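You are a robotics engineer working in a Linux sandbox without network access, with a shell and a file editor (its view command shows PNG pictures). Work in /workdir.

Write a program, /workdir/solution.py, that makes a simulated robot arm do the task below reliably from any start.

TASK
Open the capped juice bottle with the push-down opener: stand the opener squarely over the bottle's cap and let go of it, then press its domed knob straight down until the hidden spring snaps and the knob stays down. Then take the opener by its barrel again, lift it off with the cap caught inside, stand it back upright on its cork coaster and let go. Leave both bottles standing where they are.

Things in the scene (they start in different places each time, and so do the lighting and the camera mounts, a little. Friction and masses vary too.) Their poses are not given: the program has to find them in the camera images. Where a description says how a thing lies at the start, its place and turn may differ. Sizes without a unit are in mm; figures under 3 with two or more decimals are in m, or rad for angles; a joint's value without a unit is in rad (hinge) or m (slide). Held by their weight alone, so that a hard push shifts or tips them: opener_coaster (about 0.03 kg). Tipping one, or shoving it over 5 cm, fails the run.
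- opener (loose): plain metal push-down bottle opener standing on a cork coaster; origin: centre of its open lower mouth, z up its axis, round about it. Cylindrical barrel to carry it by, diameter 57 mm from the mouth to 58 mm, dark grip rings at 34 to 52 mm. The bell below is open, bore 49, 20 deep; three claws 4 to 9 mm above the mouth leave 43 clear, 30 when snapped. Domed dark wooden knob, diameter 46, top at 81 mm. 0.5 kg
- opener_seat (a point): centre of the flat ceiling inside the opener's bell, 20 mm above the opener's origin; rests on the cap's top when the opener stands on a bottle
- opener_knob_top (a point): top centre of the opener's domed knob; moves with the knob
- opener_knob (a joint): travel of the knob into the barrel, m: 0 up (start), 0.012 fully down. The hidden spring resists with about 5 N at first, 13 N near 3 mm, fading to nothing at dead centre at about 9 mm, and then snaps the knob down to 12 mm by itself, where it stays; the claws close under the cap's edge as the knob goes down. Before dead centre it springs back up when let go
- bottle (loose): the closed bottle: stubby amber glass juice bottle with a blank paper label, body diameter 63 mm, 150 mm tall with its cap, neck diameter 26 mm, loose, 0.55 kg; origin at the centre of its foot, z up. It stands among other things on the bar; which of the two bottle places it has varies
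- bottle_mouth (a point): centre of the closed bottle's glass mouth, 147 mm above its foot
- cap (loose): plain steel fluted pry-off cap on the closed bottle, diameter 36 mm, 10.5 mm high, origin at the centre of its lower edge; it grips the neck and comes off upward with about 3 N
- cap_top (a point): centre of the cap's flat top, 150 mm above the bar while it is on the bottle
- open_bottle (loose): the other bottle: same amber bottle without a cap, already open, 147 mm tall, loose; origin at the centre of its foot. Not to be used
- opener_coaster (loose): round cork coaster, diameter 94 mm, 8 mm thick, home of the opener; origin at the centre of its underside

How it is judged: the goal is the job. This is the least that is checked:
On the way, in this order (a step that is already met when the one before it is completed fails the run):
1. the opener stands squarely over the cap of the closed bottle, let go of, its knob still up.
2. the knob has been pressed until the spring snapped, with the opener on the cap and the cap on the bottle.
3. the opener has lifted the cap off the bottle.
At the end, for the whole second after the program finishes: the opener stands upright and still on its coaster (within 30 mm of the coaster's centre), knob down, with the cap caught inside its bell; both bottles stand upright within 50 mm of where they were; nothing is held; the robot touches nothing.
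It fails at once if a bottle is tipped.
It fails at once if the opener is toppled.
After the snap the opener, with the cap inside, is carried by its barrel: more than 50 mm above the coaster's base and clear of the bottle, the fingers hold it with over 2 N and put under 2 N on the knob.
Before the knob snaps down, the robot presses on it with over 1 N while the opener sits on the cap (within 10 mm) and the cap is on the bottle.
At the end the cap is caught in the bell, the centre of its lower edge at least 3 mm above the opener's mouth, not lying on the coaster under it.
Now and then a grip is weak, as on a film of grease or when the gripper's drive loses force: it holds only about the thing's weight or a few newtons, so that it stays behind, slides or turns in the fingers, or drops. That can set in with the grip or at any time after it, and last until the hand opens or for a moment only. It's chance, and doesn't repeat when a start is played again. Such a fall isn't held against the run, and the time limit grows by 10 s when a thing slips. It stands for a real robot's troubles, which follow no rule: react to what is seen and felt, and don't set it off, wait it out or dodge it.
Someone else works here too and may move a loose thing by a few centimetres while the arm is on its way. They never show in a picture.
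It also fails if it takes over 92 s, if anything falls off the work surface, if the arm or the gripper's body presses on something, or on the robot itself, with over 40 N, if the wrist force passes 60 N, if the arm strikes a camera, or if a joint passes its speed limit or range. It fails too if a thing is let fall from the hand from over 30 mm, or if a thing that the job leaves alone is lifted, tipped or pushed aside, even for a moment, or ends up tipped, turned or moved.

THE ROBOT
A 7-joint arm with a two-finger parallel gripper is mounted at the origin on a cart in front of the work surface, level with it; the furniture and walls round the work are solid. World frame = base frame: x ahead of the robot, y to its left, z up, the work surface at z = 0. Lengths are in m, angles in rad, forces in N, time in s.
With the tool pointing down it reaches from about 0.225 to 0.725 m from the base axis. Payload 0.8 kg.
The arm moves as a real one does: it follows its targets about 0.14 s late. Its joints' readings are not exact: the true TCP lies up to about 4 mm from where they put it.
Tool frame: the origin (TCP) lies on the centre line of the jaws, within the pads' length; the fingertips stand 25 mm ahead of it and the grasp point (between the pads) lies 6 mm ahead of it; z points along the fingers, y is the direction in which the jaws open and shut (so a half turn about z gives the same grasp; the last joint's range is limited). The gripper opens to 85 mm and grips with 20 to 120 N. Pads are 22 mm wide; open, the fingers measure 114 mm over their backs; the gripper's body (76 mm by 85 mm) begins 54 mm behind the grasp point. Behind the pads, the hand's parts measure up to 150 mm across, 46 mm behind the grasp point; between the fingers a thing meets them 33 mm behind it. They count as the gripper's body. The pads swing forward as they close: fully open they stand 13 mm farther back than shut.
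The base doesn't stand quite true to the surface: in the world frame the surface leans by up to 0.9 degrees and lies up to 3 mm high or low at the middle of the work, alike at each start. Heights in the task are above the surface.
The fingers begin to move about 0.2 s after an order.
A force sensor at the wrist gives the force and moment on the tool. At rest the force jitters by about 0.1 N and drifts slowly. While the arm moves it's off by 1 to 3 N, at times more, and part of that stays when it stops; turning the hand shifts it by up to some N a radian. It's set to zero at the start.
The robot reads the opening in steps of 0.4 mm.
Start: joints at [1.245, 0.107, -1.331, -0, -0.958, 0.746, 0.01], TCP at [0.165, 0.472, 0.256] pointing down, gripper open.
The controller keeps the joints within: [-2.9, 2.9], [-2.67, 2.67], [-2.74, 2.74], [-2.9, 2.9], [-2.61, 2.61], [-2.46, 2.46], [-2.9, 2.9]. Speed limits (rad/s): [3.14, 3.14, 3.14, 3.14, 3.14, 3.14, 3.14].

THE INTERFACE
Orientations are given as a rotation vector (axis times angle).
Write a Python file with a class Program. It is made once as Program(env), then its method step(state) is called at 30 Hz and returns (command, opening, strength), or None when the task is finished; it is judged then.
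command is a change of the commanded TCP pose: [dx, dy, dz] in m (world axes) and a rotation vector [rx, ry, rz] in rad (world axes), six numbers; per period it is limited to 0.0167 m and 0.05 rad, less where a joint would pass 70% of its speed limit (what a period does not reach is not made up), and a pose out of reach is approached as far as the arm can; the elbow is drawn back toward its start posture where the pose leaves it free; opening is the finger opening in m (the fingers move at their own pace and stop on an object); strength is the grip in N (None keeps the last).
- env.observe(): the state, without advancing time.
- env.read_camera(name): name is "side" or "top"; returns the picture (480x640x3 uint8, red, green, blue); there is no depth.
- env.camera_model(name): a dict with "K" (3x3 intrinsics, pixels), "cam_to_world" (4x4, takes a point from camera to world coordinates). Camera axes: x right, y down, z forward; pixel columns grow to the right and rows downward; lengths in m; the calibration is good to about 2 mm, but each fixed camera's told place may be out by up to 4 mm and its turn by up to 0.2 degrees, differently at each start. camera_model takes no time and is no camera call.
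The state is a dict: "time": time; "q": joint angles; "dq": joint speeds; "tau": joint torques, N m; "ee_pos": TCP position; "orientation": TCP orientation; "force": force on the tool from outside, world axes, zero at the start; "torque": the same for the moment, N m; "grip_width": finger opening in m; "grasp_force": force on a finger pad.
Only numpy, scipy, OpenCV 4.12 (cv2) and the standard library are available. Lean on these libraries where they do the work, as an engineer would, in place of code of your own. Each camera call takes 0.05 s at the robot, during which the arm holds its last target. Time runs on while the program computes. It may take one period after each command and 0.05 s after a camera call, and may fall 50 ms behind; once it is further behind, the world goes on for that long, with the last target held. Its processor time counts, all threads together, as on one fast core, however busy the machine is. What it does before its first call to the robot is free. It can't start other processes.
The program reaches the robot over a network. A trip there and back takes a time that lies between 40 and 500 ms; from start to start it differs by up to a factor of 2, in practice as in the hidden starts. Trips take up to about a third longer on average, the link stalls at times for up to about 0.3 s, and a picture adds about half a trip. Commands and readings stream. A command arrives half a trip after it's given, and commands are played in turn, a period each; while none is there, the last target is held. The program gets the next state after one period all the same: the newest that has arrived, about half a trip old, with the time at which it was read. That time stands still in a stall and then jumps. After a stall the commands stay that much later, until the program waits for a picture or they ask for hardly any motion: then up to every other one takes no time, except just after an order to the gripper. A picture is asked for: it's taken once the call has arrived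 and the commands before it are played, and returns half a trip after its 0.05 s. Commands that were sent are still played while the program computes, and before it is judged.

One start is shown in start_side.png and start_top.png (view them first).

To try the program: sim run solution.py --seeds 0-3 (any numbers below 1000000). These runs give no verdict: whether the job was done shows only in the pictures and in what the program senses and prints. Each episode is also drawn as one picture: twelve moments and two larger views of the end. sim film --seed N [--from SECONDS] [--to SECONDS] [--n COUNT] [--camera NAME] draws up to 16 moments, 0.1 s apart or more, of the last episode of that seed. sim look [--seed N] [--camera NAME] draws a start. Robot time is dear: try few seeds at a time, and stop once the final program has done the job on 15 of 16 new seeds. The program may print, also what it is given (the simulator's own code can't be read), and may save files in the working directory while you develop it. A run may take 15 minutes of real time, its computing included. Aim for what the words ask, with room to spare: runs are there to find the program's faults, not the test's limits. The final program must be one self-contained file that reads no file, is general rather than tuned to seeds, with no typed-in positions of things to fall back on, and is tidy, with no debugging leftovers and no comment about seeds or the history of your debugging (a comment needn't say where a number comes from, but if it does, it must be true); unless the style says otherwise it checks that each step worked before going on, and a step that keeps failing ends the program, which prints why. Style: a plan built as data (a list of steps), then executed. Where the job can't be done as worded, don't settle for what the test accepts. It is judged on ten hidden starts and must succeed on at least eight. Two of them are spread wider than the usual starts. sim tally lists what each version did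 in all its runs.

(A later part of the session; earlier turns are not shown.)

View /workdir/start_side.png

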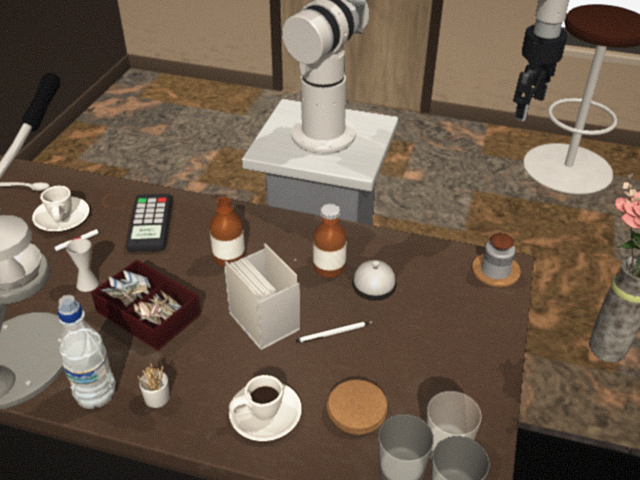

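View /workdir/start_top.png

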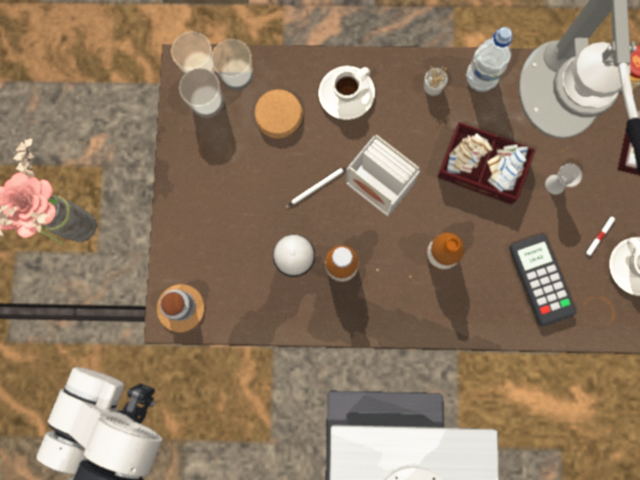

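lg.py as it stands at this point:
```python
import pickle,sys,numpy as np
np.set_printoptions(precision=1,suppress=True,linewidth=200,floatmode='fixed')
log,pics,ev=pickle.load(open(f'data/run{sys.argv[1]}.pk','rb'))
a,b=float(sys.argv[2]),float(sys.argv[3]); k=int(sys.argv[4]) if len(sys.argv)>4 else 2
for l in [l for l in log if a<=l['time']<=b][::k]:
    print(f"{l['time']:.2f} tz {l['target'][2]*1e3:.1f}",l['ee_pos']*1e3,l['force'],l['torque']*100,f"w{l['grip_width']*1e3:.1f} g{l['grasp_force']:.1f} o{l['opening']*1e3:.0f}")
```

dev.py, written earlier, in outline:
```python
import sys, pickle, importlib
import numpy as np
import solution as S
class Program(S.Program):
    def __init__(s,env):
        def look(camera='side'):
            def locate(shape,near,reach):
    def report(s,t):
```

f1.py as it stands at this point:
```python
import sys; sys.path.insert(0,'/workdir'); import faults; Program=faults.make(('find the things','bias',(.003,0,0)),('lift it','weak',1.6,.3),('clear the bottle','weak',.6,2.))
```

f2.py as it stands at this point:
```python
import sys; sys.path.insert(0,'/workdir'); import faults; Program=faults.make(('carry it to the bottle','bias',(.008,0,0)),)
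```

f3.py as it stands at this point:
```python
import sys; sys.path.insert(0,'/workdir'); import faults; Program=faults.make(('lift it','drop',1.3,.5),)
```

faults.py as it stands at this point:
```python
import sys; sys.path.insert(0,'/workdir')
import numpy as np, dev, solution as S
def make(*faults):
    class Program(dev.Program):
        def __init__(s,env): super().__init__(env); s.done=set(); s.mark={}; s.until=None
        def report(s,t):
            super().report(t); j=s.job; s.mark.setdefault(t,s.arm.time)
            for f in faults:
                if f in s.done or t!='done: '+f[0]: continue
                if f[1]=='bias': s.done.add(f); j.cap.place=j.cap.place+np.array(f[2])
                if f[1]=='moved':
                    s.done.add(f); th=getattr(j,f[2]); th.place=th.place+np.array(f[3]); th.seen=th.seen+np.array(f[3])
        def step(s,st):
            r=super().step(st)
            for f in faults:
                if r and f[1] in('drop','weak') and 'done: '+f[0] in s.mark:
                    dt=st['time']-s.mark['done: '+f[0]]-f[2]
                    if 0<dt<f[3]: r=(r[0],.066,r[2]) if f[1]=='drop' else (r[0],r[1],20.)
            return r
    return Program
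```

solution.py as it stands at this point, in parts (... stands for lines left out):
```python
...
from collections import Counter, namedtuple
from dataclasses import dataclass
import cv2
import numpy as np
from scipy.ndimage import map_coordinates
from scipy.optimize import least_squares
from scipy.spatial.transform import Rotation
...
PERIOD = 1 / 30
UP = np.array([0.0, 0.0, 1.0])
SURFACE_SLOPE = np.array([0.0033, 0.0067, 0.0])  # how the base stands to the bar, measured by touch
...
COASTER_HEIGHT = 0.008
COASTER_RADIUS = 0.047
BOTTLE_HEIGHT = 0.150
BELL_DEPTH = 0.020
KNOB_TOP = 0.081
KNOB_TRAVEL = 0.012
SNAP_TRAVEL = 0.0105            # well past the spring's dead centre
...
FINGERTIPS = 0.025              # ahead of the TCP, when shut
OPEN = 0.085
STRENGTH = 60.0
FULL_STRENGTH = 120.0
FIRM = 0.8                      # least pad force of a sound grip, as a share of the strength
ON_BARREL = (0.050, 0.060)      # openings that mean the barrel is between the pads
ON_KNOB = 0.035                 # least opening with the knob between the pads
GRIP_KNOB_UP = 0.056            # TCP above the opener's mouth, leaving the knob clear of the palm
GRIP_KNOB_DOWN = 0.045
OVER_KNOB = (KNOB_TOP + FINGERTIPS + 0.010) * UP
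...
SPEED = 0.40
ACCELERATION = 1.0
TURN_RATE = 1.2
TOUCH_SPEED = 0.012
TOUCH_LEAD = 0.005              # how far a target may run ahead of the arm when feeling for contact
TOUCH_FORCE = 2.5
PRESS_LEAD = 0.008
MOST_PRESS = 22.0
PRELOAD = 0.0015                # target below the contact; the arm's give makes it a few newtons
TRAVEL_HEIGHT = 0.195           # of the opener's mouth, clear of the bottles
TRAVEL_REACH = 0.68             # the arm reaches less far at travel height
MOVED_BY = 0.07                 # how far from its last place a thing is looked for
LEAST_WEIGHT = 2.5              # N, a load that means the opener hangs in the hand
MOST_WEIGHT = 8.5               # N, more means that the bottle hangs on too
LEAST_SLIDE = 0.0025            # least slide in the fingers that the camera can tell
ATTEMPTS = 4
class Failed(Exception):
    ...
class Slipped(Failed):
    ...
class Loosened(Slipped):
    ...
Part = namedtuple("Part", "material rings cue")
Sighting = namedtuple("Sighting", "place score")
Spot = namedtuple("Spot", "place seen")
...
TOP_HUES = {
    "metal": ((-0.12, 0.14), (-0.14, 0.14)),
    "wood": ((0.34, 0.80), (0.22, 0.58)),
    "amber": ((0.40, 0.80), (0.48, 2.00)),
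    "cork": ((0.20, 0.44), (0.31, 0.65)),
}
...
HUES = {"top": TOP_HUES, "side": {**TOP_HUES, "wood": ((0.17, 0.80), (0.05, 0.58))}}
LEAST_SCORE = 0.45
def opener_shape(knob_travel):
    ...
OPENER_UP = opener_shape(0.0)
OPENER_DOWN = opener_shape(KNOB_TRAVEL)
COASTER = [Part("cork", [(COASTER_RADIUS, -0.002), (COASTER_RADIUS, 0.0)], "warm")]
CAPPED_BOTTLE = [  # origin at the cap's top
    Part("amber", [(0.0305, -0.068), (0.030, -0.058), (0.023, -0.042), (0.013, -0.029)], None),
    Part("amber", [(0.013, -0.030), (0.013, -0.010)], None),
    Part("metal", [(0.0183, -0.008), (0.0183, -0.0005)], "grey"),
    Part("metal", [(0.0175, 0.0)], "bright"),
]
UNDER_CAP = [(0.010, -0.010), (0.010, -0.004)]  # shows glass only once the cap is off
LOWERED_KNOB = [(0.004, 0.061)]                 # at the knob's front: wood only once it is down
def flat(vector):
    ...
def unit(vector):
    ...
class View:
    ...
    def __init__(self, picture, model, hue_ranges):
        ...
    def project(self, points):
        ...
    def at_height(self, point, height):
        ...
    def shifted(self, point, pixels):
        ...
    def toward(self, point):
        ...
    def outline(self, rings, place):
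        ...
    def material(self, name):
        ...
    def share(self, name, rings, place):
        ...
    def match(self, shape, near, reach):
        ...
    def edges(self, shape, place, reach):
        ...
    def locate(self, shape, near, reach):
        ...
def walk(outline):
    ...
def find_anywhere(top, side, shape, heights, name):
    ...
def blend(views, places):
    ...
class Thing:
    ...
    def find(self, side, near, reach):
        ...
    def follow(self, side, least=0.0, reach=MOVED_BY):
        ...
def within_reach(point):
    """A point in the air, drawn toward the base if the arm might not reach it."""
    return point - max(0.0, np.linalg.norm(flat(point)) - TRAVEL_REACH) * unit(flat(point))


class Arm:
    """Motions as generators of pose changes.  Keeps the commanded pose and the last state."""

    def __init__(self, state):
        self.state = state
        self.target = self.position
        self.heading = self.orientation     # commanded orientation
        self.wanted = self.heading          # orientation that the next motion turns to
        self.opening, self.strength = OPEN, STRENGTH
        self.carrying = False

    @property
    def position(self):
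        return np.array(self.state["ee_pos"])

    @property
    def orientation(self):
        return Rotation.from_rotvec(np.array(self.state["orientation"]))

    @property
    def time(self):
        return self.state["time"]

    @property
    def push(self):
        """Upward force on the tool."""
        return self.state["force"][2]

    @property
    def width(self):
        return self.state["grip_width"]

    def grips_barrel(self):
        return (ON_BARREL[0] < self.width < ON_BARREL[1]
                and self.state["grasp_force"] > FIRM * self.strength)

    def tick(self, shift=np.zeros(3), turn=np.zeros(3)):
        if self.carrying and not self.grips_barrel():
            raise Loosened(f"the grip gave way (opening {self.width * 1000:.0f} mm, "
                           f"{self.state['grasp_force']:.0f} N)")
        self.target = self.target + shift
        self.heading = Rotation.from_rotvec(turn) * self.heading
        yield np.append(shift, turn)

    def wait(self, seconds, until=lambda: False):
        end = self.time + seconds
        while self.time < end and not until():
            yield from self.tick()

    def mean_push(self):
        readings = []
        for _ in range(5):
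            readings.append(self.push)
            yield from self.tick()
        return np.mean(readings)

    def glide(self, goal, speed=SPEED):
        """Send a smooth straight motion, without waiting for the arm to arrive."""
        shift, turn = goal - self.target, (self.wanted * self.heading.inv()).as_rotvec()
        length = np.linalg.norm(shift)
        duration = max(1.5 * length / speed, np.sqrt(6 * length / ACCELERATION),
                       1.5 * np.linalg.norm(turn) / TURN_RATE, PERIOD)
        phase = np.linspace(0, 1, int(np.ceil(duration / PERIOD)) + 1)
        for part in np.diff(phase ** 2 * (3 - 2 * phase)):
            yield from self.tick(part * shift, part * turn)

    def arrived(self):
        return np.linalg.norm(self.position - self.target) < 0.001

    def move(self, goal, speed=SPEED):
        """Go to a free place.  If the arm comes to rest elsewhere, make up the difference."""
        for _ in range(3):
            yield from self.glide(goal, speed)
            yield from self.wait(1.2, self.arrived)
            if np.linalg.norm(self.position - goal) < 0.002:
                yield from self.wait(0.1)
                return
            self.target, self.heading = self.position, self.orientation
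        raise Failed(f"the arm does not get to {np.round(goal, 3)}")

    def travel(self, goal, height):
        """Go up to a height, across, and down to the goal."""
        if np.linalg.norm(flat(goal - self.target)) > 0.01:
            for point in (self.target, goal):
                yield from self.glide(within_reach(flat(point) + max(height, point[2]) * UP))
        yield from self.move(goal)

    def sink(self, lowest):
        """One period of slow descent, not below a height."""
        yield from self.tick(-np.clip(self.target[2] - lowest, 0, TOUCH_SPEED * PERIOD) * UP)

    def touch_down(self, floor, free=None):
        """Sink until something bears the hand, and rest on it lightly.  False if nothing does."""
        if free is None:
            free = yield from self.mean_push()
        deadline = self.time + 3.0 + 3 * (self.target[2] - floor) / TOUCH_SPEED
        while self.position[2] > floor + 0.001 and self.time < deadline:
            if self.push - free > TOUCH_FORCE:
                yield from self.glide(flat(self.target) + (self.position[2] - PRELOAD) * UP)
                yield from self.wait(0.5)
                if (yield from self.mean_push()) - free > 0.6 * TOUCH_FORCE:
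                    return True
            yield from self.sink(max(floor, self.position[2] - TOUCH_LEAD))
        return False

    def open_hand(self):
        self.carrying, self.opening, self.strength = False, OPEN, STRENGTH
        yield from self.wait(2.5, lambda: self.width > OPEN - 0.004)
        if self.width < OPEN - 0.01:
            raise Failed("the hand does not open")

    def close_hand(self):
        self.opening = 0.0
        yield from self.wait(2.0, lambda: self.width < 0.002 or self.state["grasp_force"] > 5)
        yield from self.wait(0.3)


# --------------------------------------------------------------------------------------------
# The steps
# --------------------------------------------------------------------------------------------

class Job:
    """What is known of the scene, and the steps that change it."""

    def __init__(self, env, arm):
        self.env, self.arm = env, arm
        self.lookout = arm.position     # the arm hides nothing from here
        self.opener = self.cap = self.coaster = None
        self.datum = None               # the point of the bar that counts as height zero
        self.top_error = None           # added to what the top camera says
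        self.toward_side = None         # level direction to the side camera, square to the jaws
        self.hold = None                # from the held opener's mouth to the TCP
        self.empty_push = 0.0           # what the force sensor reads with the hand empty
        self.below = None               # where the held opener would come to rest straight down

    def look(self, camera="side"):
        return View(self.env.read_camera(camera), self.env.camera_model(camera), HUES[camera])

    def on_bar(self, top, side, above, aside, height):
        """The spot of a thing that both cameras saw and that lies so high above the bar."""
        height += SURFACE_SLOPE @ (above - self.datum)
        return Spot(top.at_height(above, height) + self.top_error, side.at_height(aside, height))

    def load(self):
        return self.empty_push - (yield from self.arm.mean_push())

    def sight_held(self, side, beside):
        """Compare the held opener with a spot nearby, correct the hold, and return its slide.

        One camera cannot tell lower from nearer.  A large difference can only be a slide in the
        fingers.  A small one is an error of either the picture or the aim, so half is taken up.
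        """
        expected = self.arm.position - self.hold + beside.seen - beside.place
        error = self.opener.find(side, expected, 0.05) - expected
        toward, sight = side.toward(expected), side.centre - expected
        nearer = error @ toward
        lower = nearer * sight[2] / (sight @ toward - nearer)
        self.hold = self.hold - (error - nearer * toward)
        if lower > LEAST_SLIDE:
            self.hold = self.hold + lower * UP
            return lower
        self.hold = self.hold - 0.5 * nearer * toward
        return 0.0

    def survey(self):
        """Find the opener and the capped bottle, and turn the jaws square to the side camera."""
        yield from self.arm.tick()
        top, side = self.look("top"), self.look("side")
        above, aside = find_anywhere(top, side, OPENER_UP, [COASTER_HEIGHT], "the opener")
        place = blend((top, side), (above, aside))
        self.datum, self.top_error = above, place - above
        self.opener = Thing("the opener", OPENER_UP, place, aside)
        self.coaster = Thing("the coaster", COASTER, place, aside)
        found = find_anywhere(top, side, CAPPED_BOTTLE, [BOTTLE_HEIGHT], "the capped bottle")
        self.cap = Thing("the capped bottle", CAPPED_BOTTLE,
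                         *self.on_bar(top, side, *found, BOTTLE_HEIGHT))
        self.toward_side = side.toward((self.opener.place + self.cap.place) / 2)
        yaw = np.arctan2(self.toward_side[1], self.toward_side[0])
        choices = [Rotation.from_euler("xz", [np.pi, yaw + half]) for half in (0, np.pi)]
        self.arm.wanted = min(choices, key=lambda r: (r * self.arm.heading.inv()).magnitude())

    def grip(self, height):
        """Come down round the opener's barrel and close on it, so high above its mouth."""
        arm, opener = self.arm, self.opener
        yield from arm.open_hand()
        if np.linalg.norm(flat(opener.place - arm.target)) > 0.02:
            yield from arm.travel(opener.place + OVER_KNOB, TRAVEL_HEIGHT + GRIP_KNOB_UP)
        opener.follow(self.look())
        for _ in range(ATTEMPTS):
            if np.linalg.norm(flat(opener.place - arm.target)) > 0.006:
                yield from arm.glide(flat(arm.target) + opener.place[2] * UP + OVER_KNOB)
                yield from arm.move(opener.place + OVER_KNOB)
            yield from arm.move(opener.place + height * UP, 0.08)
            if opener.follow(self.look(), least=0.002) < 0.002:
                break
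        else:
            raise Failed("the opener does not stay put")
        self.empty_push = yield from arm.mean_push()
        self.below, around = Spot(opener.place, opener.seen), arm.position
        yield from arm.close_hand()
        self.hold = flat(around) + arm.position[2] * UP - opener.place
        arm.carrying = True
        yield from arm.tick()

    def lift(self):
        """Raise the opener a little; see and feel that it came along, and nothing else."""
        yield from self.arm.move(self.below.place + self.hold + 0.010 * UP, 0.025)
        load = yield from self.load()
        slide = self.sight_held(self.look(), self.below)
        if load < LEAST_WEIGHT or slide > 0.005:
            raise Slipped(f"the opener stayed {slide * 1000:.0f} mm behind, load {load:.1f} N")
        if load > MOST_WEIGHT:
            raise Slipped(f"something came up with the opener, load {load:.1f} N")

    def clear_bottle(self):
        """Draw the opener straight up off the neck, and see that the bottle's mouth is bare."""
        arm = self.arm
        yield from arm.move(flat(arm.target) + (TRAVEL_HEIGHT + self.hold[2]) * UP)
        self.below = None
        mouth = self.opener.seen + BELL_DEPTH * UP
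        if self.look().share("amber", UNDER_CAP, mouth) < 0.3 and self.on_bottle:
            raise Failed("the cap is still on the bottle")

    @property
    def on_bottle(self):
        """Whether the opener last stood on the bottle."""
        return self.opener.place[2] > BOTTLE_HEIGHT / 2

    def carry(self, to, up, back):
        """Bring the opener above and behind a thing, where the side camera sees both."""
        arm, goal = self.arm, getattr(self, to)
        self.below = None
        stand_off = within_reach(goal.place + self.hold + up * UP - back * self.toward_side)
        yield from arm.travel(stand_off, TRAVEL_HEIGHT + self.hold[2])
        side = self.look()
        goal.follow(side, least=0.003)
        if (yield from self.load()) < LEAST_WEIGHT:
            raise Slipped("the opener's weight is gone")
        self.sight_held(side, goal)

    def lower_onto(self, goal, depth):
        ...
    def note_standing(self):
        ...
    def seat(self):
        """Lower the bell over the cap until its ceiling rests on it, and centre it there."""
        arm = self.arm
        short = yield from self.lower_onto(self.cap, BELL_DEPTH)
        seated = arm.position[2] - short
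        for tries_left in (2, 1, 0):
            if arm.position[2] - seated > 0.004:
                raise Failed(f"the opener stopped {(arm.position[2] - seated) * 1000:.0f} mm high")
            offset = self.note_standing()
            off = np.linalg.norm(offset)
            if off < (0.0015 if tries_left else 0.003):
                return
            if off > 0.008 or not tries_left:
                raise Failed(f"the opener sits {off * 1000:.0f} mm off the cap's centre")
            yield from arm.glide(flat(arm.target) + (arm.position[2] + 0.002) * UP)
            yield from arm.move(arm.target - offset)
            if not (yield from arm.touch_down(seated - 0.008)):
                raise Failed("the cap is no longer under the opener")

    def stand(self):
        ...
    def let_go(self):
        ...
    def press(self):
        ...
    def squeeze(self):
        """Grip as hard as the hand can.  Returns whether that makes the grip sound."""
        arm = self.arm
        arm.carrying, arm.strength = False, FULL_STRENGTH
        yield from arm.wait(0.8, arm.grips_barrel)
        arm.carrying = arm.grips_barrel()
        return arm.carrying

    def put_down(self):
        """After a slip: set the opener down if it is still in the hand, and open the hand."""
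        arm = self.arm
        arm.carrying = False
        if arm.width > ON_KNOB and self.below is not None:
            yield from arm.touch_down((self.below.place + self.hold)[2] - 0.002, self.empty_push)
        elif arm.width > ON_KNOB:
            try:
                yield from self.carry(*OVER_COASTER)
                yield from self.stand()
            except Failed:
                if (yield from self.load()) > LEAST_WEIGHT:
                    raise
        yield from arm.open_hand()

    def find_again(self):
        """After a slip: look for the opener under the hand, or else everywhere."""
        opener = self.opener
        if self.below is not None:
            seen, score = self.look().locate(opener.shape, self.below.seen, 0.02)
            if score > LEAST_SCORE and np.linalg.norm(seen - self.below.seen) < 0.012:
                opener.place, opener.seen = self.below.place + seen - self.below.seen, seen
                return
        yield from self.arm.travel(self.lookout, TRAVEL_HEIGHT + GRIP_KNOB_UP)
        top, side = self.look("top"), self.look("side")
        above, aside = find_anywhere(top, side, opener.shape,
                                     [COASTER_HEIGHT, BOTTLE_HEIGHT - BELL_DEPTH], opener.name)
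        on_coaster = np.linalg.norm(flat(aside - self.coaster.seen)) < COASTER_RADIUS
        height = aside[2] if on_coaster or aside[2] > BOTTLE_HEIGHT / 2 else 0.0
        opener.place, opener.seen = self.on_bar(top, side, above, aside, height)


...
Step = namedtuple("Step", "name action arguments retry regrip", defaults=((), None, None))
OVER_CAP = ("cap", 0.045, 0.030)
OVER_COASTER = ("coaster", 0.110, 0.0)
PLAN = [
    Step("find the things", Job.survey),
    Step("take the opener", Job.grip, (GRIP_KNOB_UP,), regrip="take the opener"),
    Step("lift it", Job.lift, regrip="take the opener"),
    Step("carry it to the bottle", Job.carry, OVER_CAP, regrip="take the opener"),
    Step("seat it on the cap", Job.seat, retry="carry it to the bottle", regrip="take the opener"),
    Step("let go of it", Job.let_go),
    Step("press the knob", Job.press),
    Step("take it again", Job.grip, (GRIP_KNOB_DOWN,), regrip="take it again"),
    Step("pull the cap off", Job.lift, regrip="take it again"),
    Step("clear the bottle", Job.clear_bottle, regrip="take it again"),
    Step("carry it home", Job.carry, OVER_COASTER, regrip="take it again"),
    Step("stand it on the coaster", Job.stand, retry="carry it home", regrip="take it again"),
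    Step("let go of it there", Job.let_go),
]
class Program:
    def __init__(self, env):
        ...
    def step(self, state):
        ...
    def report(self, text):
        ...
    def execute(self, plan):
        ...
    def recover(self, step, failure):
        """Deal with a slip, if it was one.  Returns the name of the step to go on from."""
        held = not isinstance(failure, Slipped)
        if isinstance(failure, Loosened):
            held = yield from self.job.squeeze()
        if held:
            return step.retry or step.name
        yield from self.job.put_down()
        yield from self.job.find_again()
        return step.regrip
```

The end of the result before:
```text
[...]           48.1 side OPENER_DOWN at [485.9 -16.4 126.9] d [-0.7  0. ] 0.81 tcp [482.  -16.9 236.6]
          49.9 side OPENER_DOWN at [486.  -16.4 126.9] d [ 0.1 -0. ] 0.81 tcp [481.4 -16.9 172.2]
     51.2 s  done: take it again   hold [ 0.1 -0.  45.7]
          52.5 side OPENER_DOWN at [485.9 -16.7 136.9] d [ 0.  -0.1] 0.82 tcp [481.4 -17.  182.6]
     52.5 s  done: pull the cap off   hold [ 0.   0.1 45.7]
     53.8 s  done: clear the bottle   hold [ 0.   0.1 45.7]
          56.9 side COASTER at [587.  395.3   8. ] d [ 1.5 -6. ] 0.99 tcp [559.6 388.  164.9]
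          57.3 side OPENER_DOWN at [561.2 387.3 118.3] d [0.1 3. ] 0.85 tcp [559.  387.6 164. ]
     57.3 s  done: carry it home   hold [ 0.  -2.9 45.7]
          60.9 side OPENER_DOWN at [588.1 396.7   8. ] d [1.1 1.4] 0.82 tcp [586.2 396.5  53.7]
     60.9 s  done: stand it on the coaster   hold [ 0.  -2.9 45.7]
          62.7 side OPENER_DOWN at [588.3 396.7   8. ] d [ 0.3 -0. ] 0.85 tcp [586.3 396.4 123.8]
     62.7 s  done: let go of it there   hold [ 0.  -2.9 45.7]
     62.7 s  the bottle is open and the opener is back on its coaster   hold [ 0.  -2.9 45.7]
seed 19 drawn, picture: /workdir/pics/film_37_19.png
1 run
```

```bash
cd /workdir; python3 lg.py 14599103 37.3 40.5 6 | cut -c1-110; cat > f4.py <<'E'
import sys; sys.path.insert(0,'/workdir')
import dev, solution as S, numpy as np
def test(job):
    arm=job.arm; arm.carrying=False
    for op,st in ((0,120.),(0.001,120.),(0.002,30.),(0.002,100.),(0.0,100.)):
        arm.opening,arm.strength=op,st; o=[]
        for k in range(24):
            yield from arm.tick()
            if k%3==0:o.append(f"{arm.state['grasp_force']:.0f}")
        print(op,st,' '.join(o),arm.width)
    yield from arm.open_hand()
S.PLAN[2:]=[S.Step('test',test)]
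Program=dev.Program
E
sim run f4.py --seeds 20 | tail -12
```

```text
37.32 tz 240.6 [543.6 -78.5 240.7] [ 0.7  0.1 -5.1] [-2.4  4.4  2.6] w55.5 g64.4 o0
37.52 tz 240.6 [543.7 -78.2 240.8] [ 0.5 -0.2 -5.0] [-9.9  7.5  2.1] w55.5 g64.4 o0
37.72 tz 240.6 [543.0 -61.8 241.5] [ 0.2 -0.6 -4.9] [-13.4   3.9   2.0] w55.5 g64.4 o0
37.92 tz 240.6 [538.5 -19.7 241.3] [-0.1 -0.7 -5.4] [-10.8   4.9   1.7] w55.5 g64.4 o0
38.12 tz 240.6 [532.6  41.0 241.7] [-0.1  1.2 -4.6] [-0.9  6.4  2.6] w55.5 g64.4 o0
38.31 tz 240.6 [524.5 104.4 241.2] [ 0.8 -1.0 -3.8] [-5.9  8.4  2.2] w55.5 g64.4 o0
38.51 tz 240.6 [516.7 182.1 241.2] [ 0.3  0.4 -4.8] [-2.5  4.5  0.5] w55.5 g64.4 o0
38.71 tz 240.6 [508.4 259.5 240.5] [-0.1 -0.8 -5.4] [-0.8  5.6  2.1] w55.5 g64.4 o0
38.92 tz 240.6 [500.5 332.7 239.6] [-0.3  0.9 -3.6] [2.8 5.3 1.0] w55.5 g64.4 o0
39.11 tz 240.6 [494.5 386.7 238.5] [ 0.0  2.0 -4.4] [5.7 5.9 2.4] w55.5 g64.4 o0
39.32 tz 233.2 [490.1 423.6 237.5] [ 0.4  1.3 -5.1] [8.5 6.7 1.8] w55.5 g64.4 o0
39.49 tz 204.8 [490.6 432.0 238.0] [ 0.7  0.6 -4.7] [1.6 2.9 2.2] w55.5 g64.4 o0
39.72 tz 174.6 [491.2 432.5 219.3] [ 0.1 -0.1 -6.2] [0.3 4.5 2.0] w55.5 g64.4 o0
39.92 tz 163.6 [494.0 434.1 201.4] [ 1.6  1.2 -3.5] [ 8.0 -5.6  2.2] w55.5 g64.5 o0
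40.12 tz 163.6 [490.5 430.9 168.4] [-0.1 -0.1 -6.9] [-6.2  8.1  2.2] w55.5 g64.4 o0
40.32 tz 163.6 [492.7 432.5 164.5] [ 0.6 -0.0 -4.3] [-4.3  3.1  1.8] w55.5 g64.4 o0
          6.6 side OPENER_UP at [524.5 350.    8. ] d [0.1 0.1] 0.81 tcp [520.2 349.4 122.9]
          8.3 side OPENER_UP at [524.7 350.1   8. ] d [0.2 0.1] 0.86 tcp [520.8 350.   64.3]
      9.5 s  done: take the opener   hold [ 0.1  0.1 56.8]
    0 120.0 65 128 127 127 127 127 127 127 0.05329
    0.001 120.0 127 127 127 127 127 127 127 127 0.05329
    0.002 30.0 127 127 127 127 127 127 127 127 0.05329
    0.002 100.0 127 127 127 127 127 127 127 127 0.05329
    0.0 100.0 127 127 127 127 127 127 127 127 0.05329
     14.1 s  done: test   hold [ 0.1  0.1 56.8]
     14.1 s  the bottle is open and the opener is back on its coaster   hold [ 0.1  0.1 56.8]
seed 20 drawn, picture: /workdir/pics/film_38_20.png
1 run
```

```bash
cd /workdir; python3 - <<'E'
s=open('solution.py').read()
def rep(a,b):
    global s
    assert s.count(a)==1,(s.count(a),a); s=s.replace(a,b)
a=s.index("    def clear_bottle"); b=s.index("    def carry(")
s=s[:a]+'''    def clear_bottle(self):
        """Draw the opener straight up off the neck, and see that the bottle's mouth is bare."""
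        if not self.on_bottle:
            return
        yield from self.arm.move(flat(self.arm.target) + (TRAVEL_HEIGHT + self.hold[2]) * UP)
        if self.look().share("amber", UNDER_CAP, self.opener.seen + BELL_DEPTH * UP) < 0.3:
            raise Failed("the cap is still on the bottle")

'''+s[b:]
rep('''    def look(self, camera="side"):''','''    @property
    def on_bottle(self):
        """Whether the opener last stood on the bottle."""
        return self.opener.place[2] > BOTTLE_HEIGHT / 2

    def look(self, camera="side"):''')
a=s.index("    def put_down"); b=s.index("    def find_again")
s=s[:a]+'''    def put_down(self):
        """Set the slipping opener down: on what is just below it, or else on its coaster."""
        arm = self.arm
        if self.below is not None:
            self.sight_held(self.look(), self.below)
            rest = (self.below.place + self.hold)[2]
            # Shut claws that have left the neck would not go back over it.
            off_neck = (self.opener.shape is OPENER_DOWN and self.below.place[2] > BOTTLE_HEIGHT / 2
                        and arm.position[2] > rest + 0.012)
            if not off_neck:
                yield from arm.touch_down(rest - 0.002, self.empty_push)
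                return
        yield from self.carry(*OVER_COASTER)
        yield from self.stand()

    def empty_hand(self):
        """After a slip: open the hand, but not while the opener hangs in it."""
        self.arm.carrying = False
        try:
            if self.arm.width > ON_KNOB:
                yield from self.put_down()
        except Failed:
            if (yield from self.load()) > LEAST_WEIGHT:
                raise
        yield from self.arm.open_hand()

'''+s[b:]
rep("self.job.put_down()","self.job.empty_hand()")
rep("slide > 0.005","slide > 0.0035")
rep("if off > 0.008 or","if off > 0.010 or")
open('solution.py','w').write(s)
s=open('faults.py').read()
s=s[:s.index("        def step")]+'''        def step(s,st):
            drop=False
            for f in faults:
                if f[1] in('drop','weak') and 'done: '+f[0] in s.mark and f not in s.done:
                    dt=st['time']-s.mark['done: '+f[0]]-f[2]
                    if dt>0 and st['grip_width']>.07: s.done.add(f)
                    if 0<dt<f[3]:
                        if f[1]=='drop': drop=True
                        else: st=dict(st,grasp_force=st['grasp_force']*.35)
            r=super().step(st)
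            return (r[0],.062,r[2]) if r and drop else r
    return Program
'''
open('faults.py','w').write(s)
E
mk(){ echo "import sys; sys.path.insert(0,'/workdir'); import faults; Program=faults.make($2)" > $1; }
mk f1.py "('lift it','weak',1.6,.3),('pull the cap off','weak',.55,99.)"
mk f2.py "('take the opener','weak',.5,99.),('carry it to the bottle','weak',2.,99.)"
mk f3.py "('lift it','drop',1.75,.25),"
sim run f1.py --seeds 21 > o1.txt; sim run f2.py --seeds 22 > o2.txt; sim run f3.py --seeds 12 > o3.txt;  cat o1.txt o2.txt o3.txt | grep -v '] d \[' | cut -c1-150
```

```text
seed 21: ran (55.8 s, 0.53 s of it while the program computed)
  peaks (forces smoothed over 0.04 s; joint_speed as a share of its limit): {'wrist_N': 10.72, 'joint_speed': 0.38}
  printed:
    id 14682343
      0.0 s  done: find the things
      9.3 s  done: take the opener   hold [ 0.  -0.  56.8]
     10.7 s  done: lift it   hold [ 0.  -4.9 56.8]
     12.3 s  failed: carry it to the bottle: the grip gave way (opening 55 mm, 23 N)   hold [ 0.  -4.9 56.8]
     15.5 s  done: carry it to the bottle   hold [ 0.2 -2.6 56.8]
     20.3 s  done: seat it on the cap   hold [ 0.2 -2.6 56.8]
     22.0 s  done: let go of it   hold [ 0.2 -2.6 56.8]
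     27.9 s  done: press the knob   hold [ 0.2 -2.6 56.8]
     32.0 s  done: take it again   hold [ 0.1  0.1 45.9]
     33.3 s  done: pull the cap off   hold [ 0.5  0.3 45.9]
     33.9 s  failed: clear the bottle: the grip gave way (opening 55 mm, 23 N)   hold [ 0.5  0.3 45.9]
     45.2 s  done: take it again   hold [-0.1  0.1 46.4]
     46.5 s  done: pull the cap off   hold [ 0.3 -4.4 46.4]
     46.5 s  done: clear the bottle   hold [ 0.3 -4.4 46.4]
     48.4 s  done: carry it home   hold [ 0.9 -3.8 46.4]
     52.2 s  done: stand it on the coaster   hold [ 0.9 -3.8 46.4]
     54.2 s  done: let go of it there   hold [ 0.9 -3.8 46.4]
     54.2 s  the bottle is open and the opener is back on its coaster   hold [ 0.9 -3.8 46.4]
seed 21 drawn, picture: /workdir/pics/film_39_21.png
1 run
seed 22: ran (84.58 s, 0.36 s of it while the program computed)
  peaks (forces smoothed over 0.04 s; joint_speed as a share of its limit): {'wrist_N': 10.82, 'joint_speed': 0.38}
  printed:
    id 14553428
      0.0 s  done: find the things
      8.9 s  done: take the opener   hold [ 0.3  0.3 56.5]
      9.4 s  failed: lift it: the grip gave way (opening 55 mm, 24 N)   hold [ 0.3  0.3 56.5]
     15.0 s  done: take the opener   hold [-0.  -0.2 56.6]
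     15.2 s  failed: lift it: the grip gave way (opening 55 mm, 43 N)   hold [-0.  -0.2 56.6]
     20.4 s  failed: take the opener: the grip gave way (opening 55 mm, 36 N)   hold [-0.1  0.  56.5]
     25.3 s  done: take the opener   hold [-0.1 -0.1 56.4]
     26.4 s  done: lift it   hold [-0.1 -1.1 56.4]
     30.4 s  done: carry it to the bottle   hold [ 1.6 -0.2 56.4]
     32.4 s  failed: seat it on the cap: the grip gave way (opening 55 mm, 24 N)   hold [ 1.6 -0.2 56.4]
     38.7 s  done: take the opener   hold [ 0.1  0.1 56.7]
     39.8 s  done: lift it   hold [ 0.5 -1.  56.7]
     42.0 s  done: carry it to the bottle   hold [ 0.8  0.4 56.7]
     45.8 s  failed: seat it on the cap: the grip gave way (opening 55 mm, 42 N)   hold [ 0.8  0.4 56.7]
     50.1 s  done: take the opener   hold [ 0.1  0.1 56.7]
     51.3 s  done: lift it   hold [ 0.3 -0.8 56.7]
     53.4 s  done: carry it to the bottle   hold [ 0.7  0.1 56.7]
     61.1 s  done: seat it on the cap   hold [ 0.7  0.1 56.7]
     62.8 s  done: let go of it   hold [ 0.7  0.1 56.7]
     68.5 s  done: press the knob   hold [ 0.7  0.1 56.7]
     72.6 s  done: take it again   hold [ 0.1  0.2 45.5]
     73.7 s  done: pull the cap off   hold [ 0.4  0.2 45.5]
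     74.8 s  done: clear the bottle   hold [ 0.4  0.2 45.5]
     78.0 s  done: carry it home   hold [-0.1 -1.4 45.5]
     81.3 s  done: stand it on the coaster   hold [-0.1 -1.4 45.5]
     83.0 s  done: let go of it there   hold [-0.1 -1.4 45.5]
     83.0 s  the bottle is open and the opener is back on its coaster   hold [-0.1 -1.4 45.5]
seed 22 drawn, picture: /workdir/pics/film_40_22.png
1 run
seed 12: ran (18.36 s, 0.42 s of it while the program computed)
  peaks (forces smoothed over 0.04 s; joint_speed as a share of its limit): {'wrist_N': 7.78, 'joint_speed': 0.38}
  printed:
    id 14721861
      0.0 s  done: find the things
      8.9 s  done: take the opener   hold [-0.  -0.  56.8]
     10.4 s  done: lift it   hold [ 0.1 -2.9 56.8]
     12.6 s  failed: carry it to the bottle: the grip gave way (opening 57 mm, 1 N)   hold [ 0.1 -2.9 56.8]
     16.4 s  stopping: the opener is not to be seen standing anywhere   hold [ 0.1 -2.9 56.8]
seed 12 drawn, picture: /workdir/pics/film_41_12.png
1 run
```

```bash
cd /workdir; python3 lg.py 14553428 14.5 20.6 3 | cut -c1-100; echo;  python3 lg.py 14553428 45.3 47 2 | cut -c1-100; sed -n '/53.4 s/,/61.1 s/p' o2.txt | cut -c1-140; sim film --seed 12 --from 12.2 --to 13.7 --n 16
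```

View /workdir/pics/film_41_12.png

```text
14.53 tz 64.0 [462.4 433.2  64.1] [-0.4  0.4 -0.1] [-1.1  1.4  1.7] w79.6 g0.0 o0
14.63 tz 64.0 [462.3 433.2  64.0] [-0.4  0.2 -0.4] [-1.4  2.1  1.2] w65.7 g0.0 o0
14.72 tz 64.0 [462.6 433.0  65.2] [-1.5 -0.4 -2.9] [-10.9  11.3   1.2] w54.8 g67.6 o0
14.79 tz 64.0 [463.4 433.8  64.6] [0.4 0.4 3.8] [-30.0  -5.9   1.5] w54.8 g68.5 o0
14.79 tz 64.0 [463.4 433.8  64.6] [0.4 0.4 3.8] [-30.0  -5.9   1.5] w54.8 g68.5 o0
15.03 tz 64.0 [462.5 433.6  64.6] [-0.5 -0.1  0.9] [-19.7   3.8  -0.0] w54.8 g68.3 o0
15.12 tz 64.6 [462.5 433.6  64.6] [-0.5 -0.3  1.0] [-19.5   4.0   1.0] w54.8 g68.3 o0
15.22 tz 65.7 [462.5 433.7  64.5] [-0.1 -0.1 -1.9] [-0.6  4.2  1.1] w55.1 g42.9 o0
15.33 tz 65.7 [462.5 433.7  64.4] [-0.5  0.0  0.2] [-1.8  2.6  1.3] w55.5 g30.5 o0
15.43 tz 65.7 [462.6 433.7  64.4] [-0.0  0.3 -0.5] [ 5.5 -3.3  1.6] w55.5 g30.5 o0
15.53 tz 65.7 [462.6 433.6  64.4] [ 0.3  0.7 -1.0] [  9.9 -10.0   1.5] w55.5 g30.4 o0
15.63 tz 65.7 [462.1 433.3  64.4] [-0.0  0.4 -1.5] [10.4 -3.7  1.3] w55.5 g30.3 o0
15.73 tz 65.7 [461.8 433.0  64.5] [-0.1  0.5 -2.2] [ 9.4 -1.2  0.8] w55.5 g30.2 o0
15.82 tz 65.7 [461.6 432.9  64.6] [-0.2  0.2 -2.5] [ 7.6 -0.8  0.6] w55.5 g30.1 o0
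15.93 tz 65.7 [461.5 432.9  65.0] [-0.4  0.2 -2.5] [2.7 4.3 1.7] w55.5 g29.7 o0
16.03 tz 65.3 [461.6 432.9  65.4] [-0.4  0.1 -2.5] [-0.9  6.2  1.7] w55.5 g29.3 o0
16.32 tz 64.1 [461.7 432.9  65.6] [-0.3 -0.2 -2.6] [-1.9  6.2  1.8] w55.5 g29.0 o0
16.42 tz 62.9 [461.7 432.9  65.7] [-0.3  0.0 -2.6] [-2.8  5.5  2.1] w55.5 g29.0 o0
16.49 tz 62.6 [461.7 432.9  65.6] [-0.5 -0.1 -2.4] [-2.9  6.7  1.9] w55.5 g29.0 o0
16.62 tz 62.6 [462.1 433.3  65.7] [-0.8 -0.0 -1.7] [-8.7 11.4  0.6] w55.5 g29.0 o0
16.70 tz 62.6 [462.7 433.8  65.7] [-0.9  0.0 -0.2] [-13.5  12.5   0.7] w55.5 g29.1 o0
16.82 tz 62.6 [463.0 434.1  65.6] [-1.2 -0.5  1.6] [-18.2  18.8   0.6] w55.5 g29.3 o0
16.92 tz 63.7 [463.2 434.2  65.5] [-1.0 -0.7  2.8] [-18.3  15.9   1.8] w55.5 g29.6 o0
17.00 tz 64.1 [463.5 434.2  64.9] [-0.8 -0.8  2.7] [-14.7   7.4   2.1] w55.5 g30.3 o0
17.11 tz 64.1 [463.5 434.3  64.4] [-0.3 -0.3  2.1] [-10.3  -0.9   2.9] w55.5 g30.8 o0
17.22 tz 64.1 [463.5 434.3  64.4] [-0.1 -0.3  2.1] [-10.0  -0.8   2.4] w55.5 g30.8 o0
17.31 tz 64.1 [463.5 434.2  64.4] [ 0.1 -0.1  2.0] [-5.3 -6.1  1.9] w55.5 g30.8 o0
17.42 tz 64.1 [463.5 434.3  64.4] [ 0.3 -0.0  1.7] [ 0.4 -9.9  0.9] w55.5 g30.7 o0
17.52 tz 64.1 [463.4 434.2  64.4] [0.6 0.4 1.4] [  9.7 -16.1   1.8] w55.5 g30.7 o0
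17.62 tz 64.1 [463.1 434.1  64.3] [0.7 0.6 1.8] [ 15.2 -14.4   1.3] w55.5 g30.8 o0
17.71 tz 64.1 [462.9 434.0  64.4] [0.6 0.8 2.0] [ 18.0 -15.0   1.4] w55.5 g30.8 o85
17.82 tz 64.1 [462.6 433.8  64.4] [0.6 0.9 2.3] [ 17.4 -15.1   1.7] w55.5 g30.8 o85
17.91 tz 64.1 [462.5 433.7  64.3] [0.6 0.9 2.4] [ 17.3 -15.1   1.1] w55.5 g30.9 o85
18.02 tz 64.1 [460.4 431.9  62.8] [-1.1  0.2 -0.5] [-2.2  5.9  1.3] w65.0 g0.0 o85
18.10 tz 64.1 [459.9 431.3  62.1] [-0.6 -0.1 -0.6] [-2.5  1.8  0.6] w76.3 g0.0 o85
18.55 tz 64.0 [460.0 431.4  62.1] [-0.1  0.0 -0.5] [-2.6  2.1  0.5] w85.0 g0.0 o85
18.65 tz 64.0 [460.4 431.9  62.9] [-0.0  0.3 -0.0] [-0.4 -0.1  0.5] w85.0 g0.0 o85
18.75 tz 64.0 [459.4 432.1  62.2] [-0.1  0.2 -0.4] [-1.3  2.2  1.3] w85.0 g0.0 o85
18.85 tz 64.0 [459.5 433.0  62.9] [-0.3  0.3 -0.4] [-1.2  2.4  0.4] w85.0 g0.0 o85
18.90 tz 64.0 [460.3 433.6  63.6] [-0.0  0.2 -0.4] [-0.6  1.3  1.5] w85.0 g0.0 o85
18.90 tz 64.0 [460.3 433.6  63.6] [-0.0  0.2 -0.4] [-0.6  1.3  1.5] w85.0 g0.0 o85
19.15 tz 64.0 [461.1 434.3  64.1] [-0.2  0.1 -0.2] [-1.5  1.6  1.0] w85.0 g0.0 o85
19.49 tz 64.0 [461.5 434.8  64.1] [-0.4  0.2 -0.2] [-0.9  2.5  1.6] w85.0 g0.0 o85
19.58 tz 64.0 [461.6 434.7  64.1] [-0.4  0.3 -0.2] [-2.4  1.5  1.4] w85.0 g0.0 o0
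19.69 tz 64.0 [461.5 434.8  64.1] [-0.3  0.4 -0.3] [-1.6  2.5  1.2] w85.0 g0.0 o0
19.78 tz 64.0 [461.6 434.8  64.1] [-0.4  0.5 -0.3] [-1.3  2.3  1.3] w85.0 g0.0 o0
19.89 tz 64.0 [461.6 434.9  64.1] [-0.6  0.5 -0.3] [-1.4  2.5  1.1] w83.6 g0.0 o0
19.99 tz 64.0 [461.6 434.9  64.1] [-0.5  0.2 -0.3] [-1.6  1.6  1.4] w70.4 g0.0 o0
20.07 tz 64.0 [461.6 434.8  64.1] [0.4 1.5 2.9] [-55.9 -17.2   1.2] w58.8 g2.6 o0
20.19 tz 64.0 [462.9 435.7  64.9] [ 1.2 -0.4 -2.6] [-15.1 -12.7   0.4] w54.8 g67.3 o0
20.29 tz 64.0 [462.2 435.5  64.7] [-0.4  0.4  0.6] [-15.8   3.8   0.4] w54.8 g67.7 o0
20.38 tz 64.0 [462.2 435.6  64.7] [-0.2  0.1  0.5] [0.2 4.8 1.1] w55.1 g42.1 o0
20.48 tz 64.0 [462.2 435.6  64.5] [-0.6  0.5  0.5] [2.9 9.0 1.1] w55.5 g34.9 o0
20.57 tz 64.0 [462.2 435.6  64.5] [-0.5  0.6  0.0] [3.7 7.9 1.1] w55.5 g34.3 o0

45.32 tz 187.2 [453.1   3.9 191.0] [-0.0  0.5 -3.5] [1.4 0.5 1.6] w54.8 g55.7 o0
45.38 tz 188.3 [453.2   3.8 191.0] [-1.0  0.3 -1.1] [ 3.4 14.9  2.0] w54.8 g48.2 o0
45.44 tz 189.4 [453.6   3.8 191.0] [-1.3 -0.0  2.5] [ 2.6 21.3  1.5] w54.8 g48.6 o0
45.52 tz 189.4 [453.8   3.9 190.9] [-1.9  0.3  4.6] [ 1.3 27.8  0.7] w54.8 g49.0 o0
45.52 tz 189.4 [453.8   3.9 190.9] [-1.9  0.3  4.6] [ 1.3 27.8  0.7] w54.8 g49.0 o0
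45.52 tz 189.4 [453.8   3.9 190.9] [-1.9  0.3  4.6] [ 1.3 27.8  0.7] w54.8 g49.0 o0
45.52 tz 189.4 [453.8   3.9 190.9] [-1.9  0.3  4.6] [ 1.3 27.8  0.7] w54.8 g49.0 o0
45.79 tz 189.4 [454.1   3.8 190.2] [-1.6  0.5  4.3] [ 2.7 21.9  2.1] w55.1 g41.9 o0
45.85 tz 189.4 [454.0   3.9 190.0] [-1.5  0.5  4.1] [ 3.1 17.3  1.7] w55.1 g41.9 o0
45.92 tz 189.4 [454.0   3.9 190.0] [-1.2  0.3  4.4] [ 3.0 14.9  1.1] w55.1 g41.9 o0
45.99 tz 189.4 [454.0   3.9 190.0] [-1.1  0.3  4.3] [ 2.3 13.4  0.9] w55.1 g41.9 o0
46.05 tz 189.4 [454.0   3.9 189.9] [-0.7  0.3  4.3] [3.1 8.1 1.9] w55.1 g41.9 o0
46.12 tz 189.4 [454.0   3.8 190.0] [-0.4  0.5  4.4] [2.8 4.0 2.0] w55.1 g41.9 o0
46.17 tz 189.4 [453.9   3.9 189.9] [-0.2  0.4  4.5] [3.4 1.5 1.8] w55.1 g41.9 o0
46.25 tz 189.4 [453.9   3.9 189.9] [-0.3  0.4  4.2] [ 3.4 -3.6  1.8] w55.1 g41.9 o0
46.32 tz 189.4 [453.9   3.9 189.9] [0.1 0.5 4.1] [ 3.0 -6.9  2.2] w55.1 g41.9 o0
46.38 tz 189.4 [453.9   3.9 189.9] [0.2 0.5 4.2] [  2.7 -11.0   1.7] w55.1 g41.9 o0
46.45 tz 189.4 [453.8   3.9 189.9] [0.3 0.5 4.2] [  3.4 -13.5   1.6] w55.1 g41.9 o0
46.52 tz 189.4 [453.7   3.8 189.8] [0.6 0.4 4.4] [  2.6 -17.7   1.0] w55.1 g41.9 o0
46.59 tz 189.1 [453.7   3.8 189.8] [0.8 0.4 4.2] [  2.7 -20.5   1.9] w55.1 g41.9 o0
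46.82 tz 188.3 [453.4   3.8 189.6] [1.0 0.4 4.1] [  2.0 -25.7   1.2] w55.1 g41.8 o0
46.88 tz 188.3 [453.3   3.8 189.6] [1.1 0.2 4.3] [  1.9 -26.9   1.6] w55.1 g41.9 o0
46.95 tz 188.3 [453.1   3.8 189.4] [1.1 0.4 4.2] [  0.5 -26.4   1.3] w55.1 g41.9 o0
          53.4 side OPENER_UP at [421.4  -3.4 192.4] d [-0.9 -1.1] 0.76 tcp [422.9  -2.4 249.2]
     53.4 s  done: carry it to the bottle   hold [ 0.7  0.1 56.7]
          58.1 side OPENER_UP at [453.2   3.6 127.1] d [1.5 1. ] 0.81 tcp [453.5   3.5 183.8]
          61.1 side OPENER_UP at [451.9   2.7 127.1] d [0.3 0.1] 0.81 tcp [452.3   2.5 183.8]
picture: /workdir/pics/part_0_12.png
```

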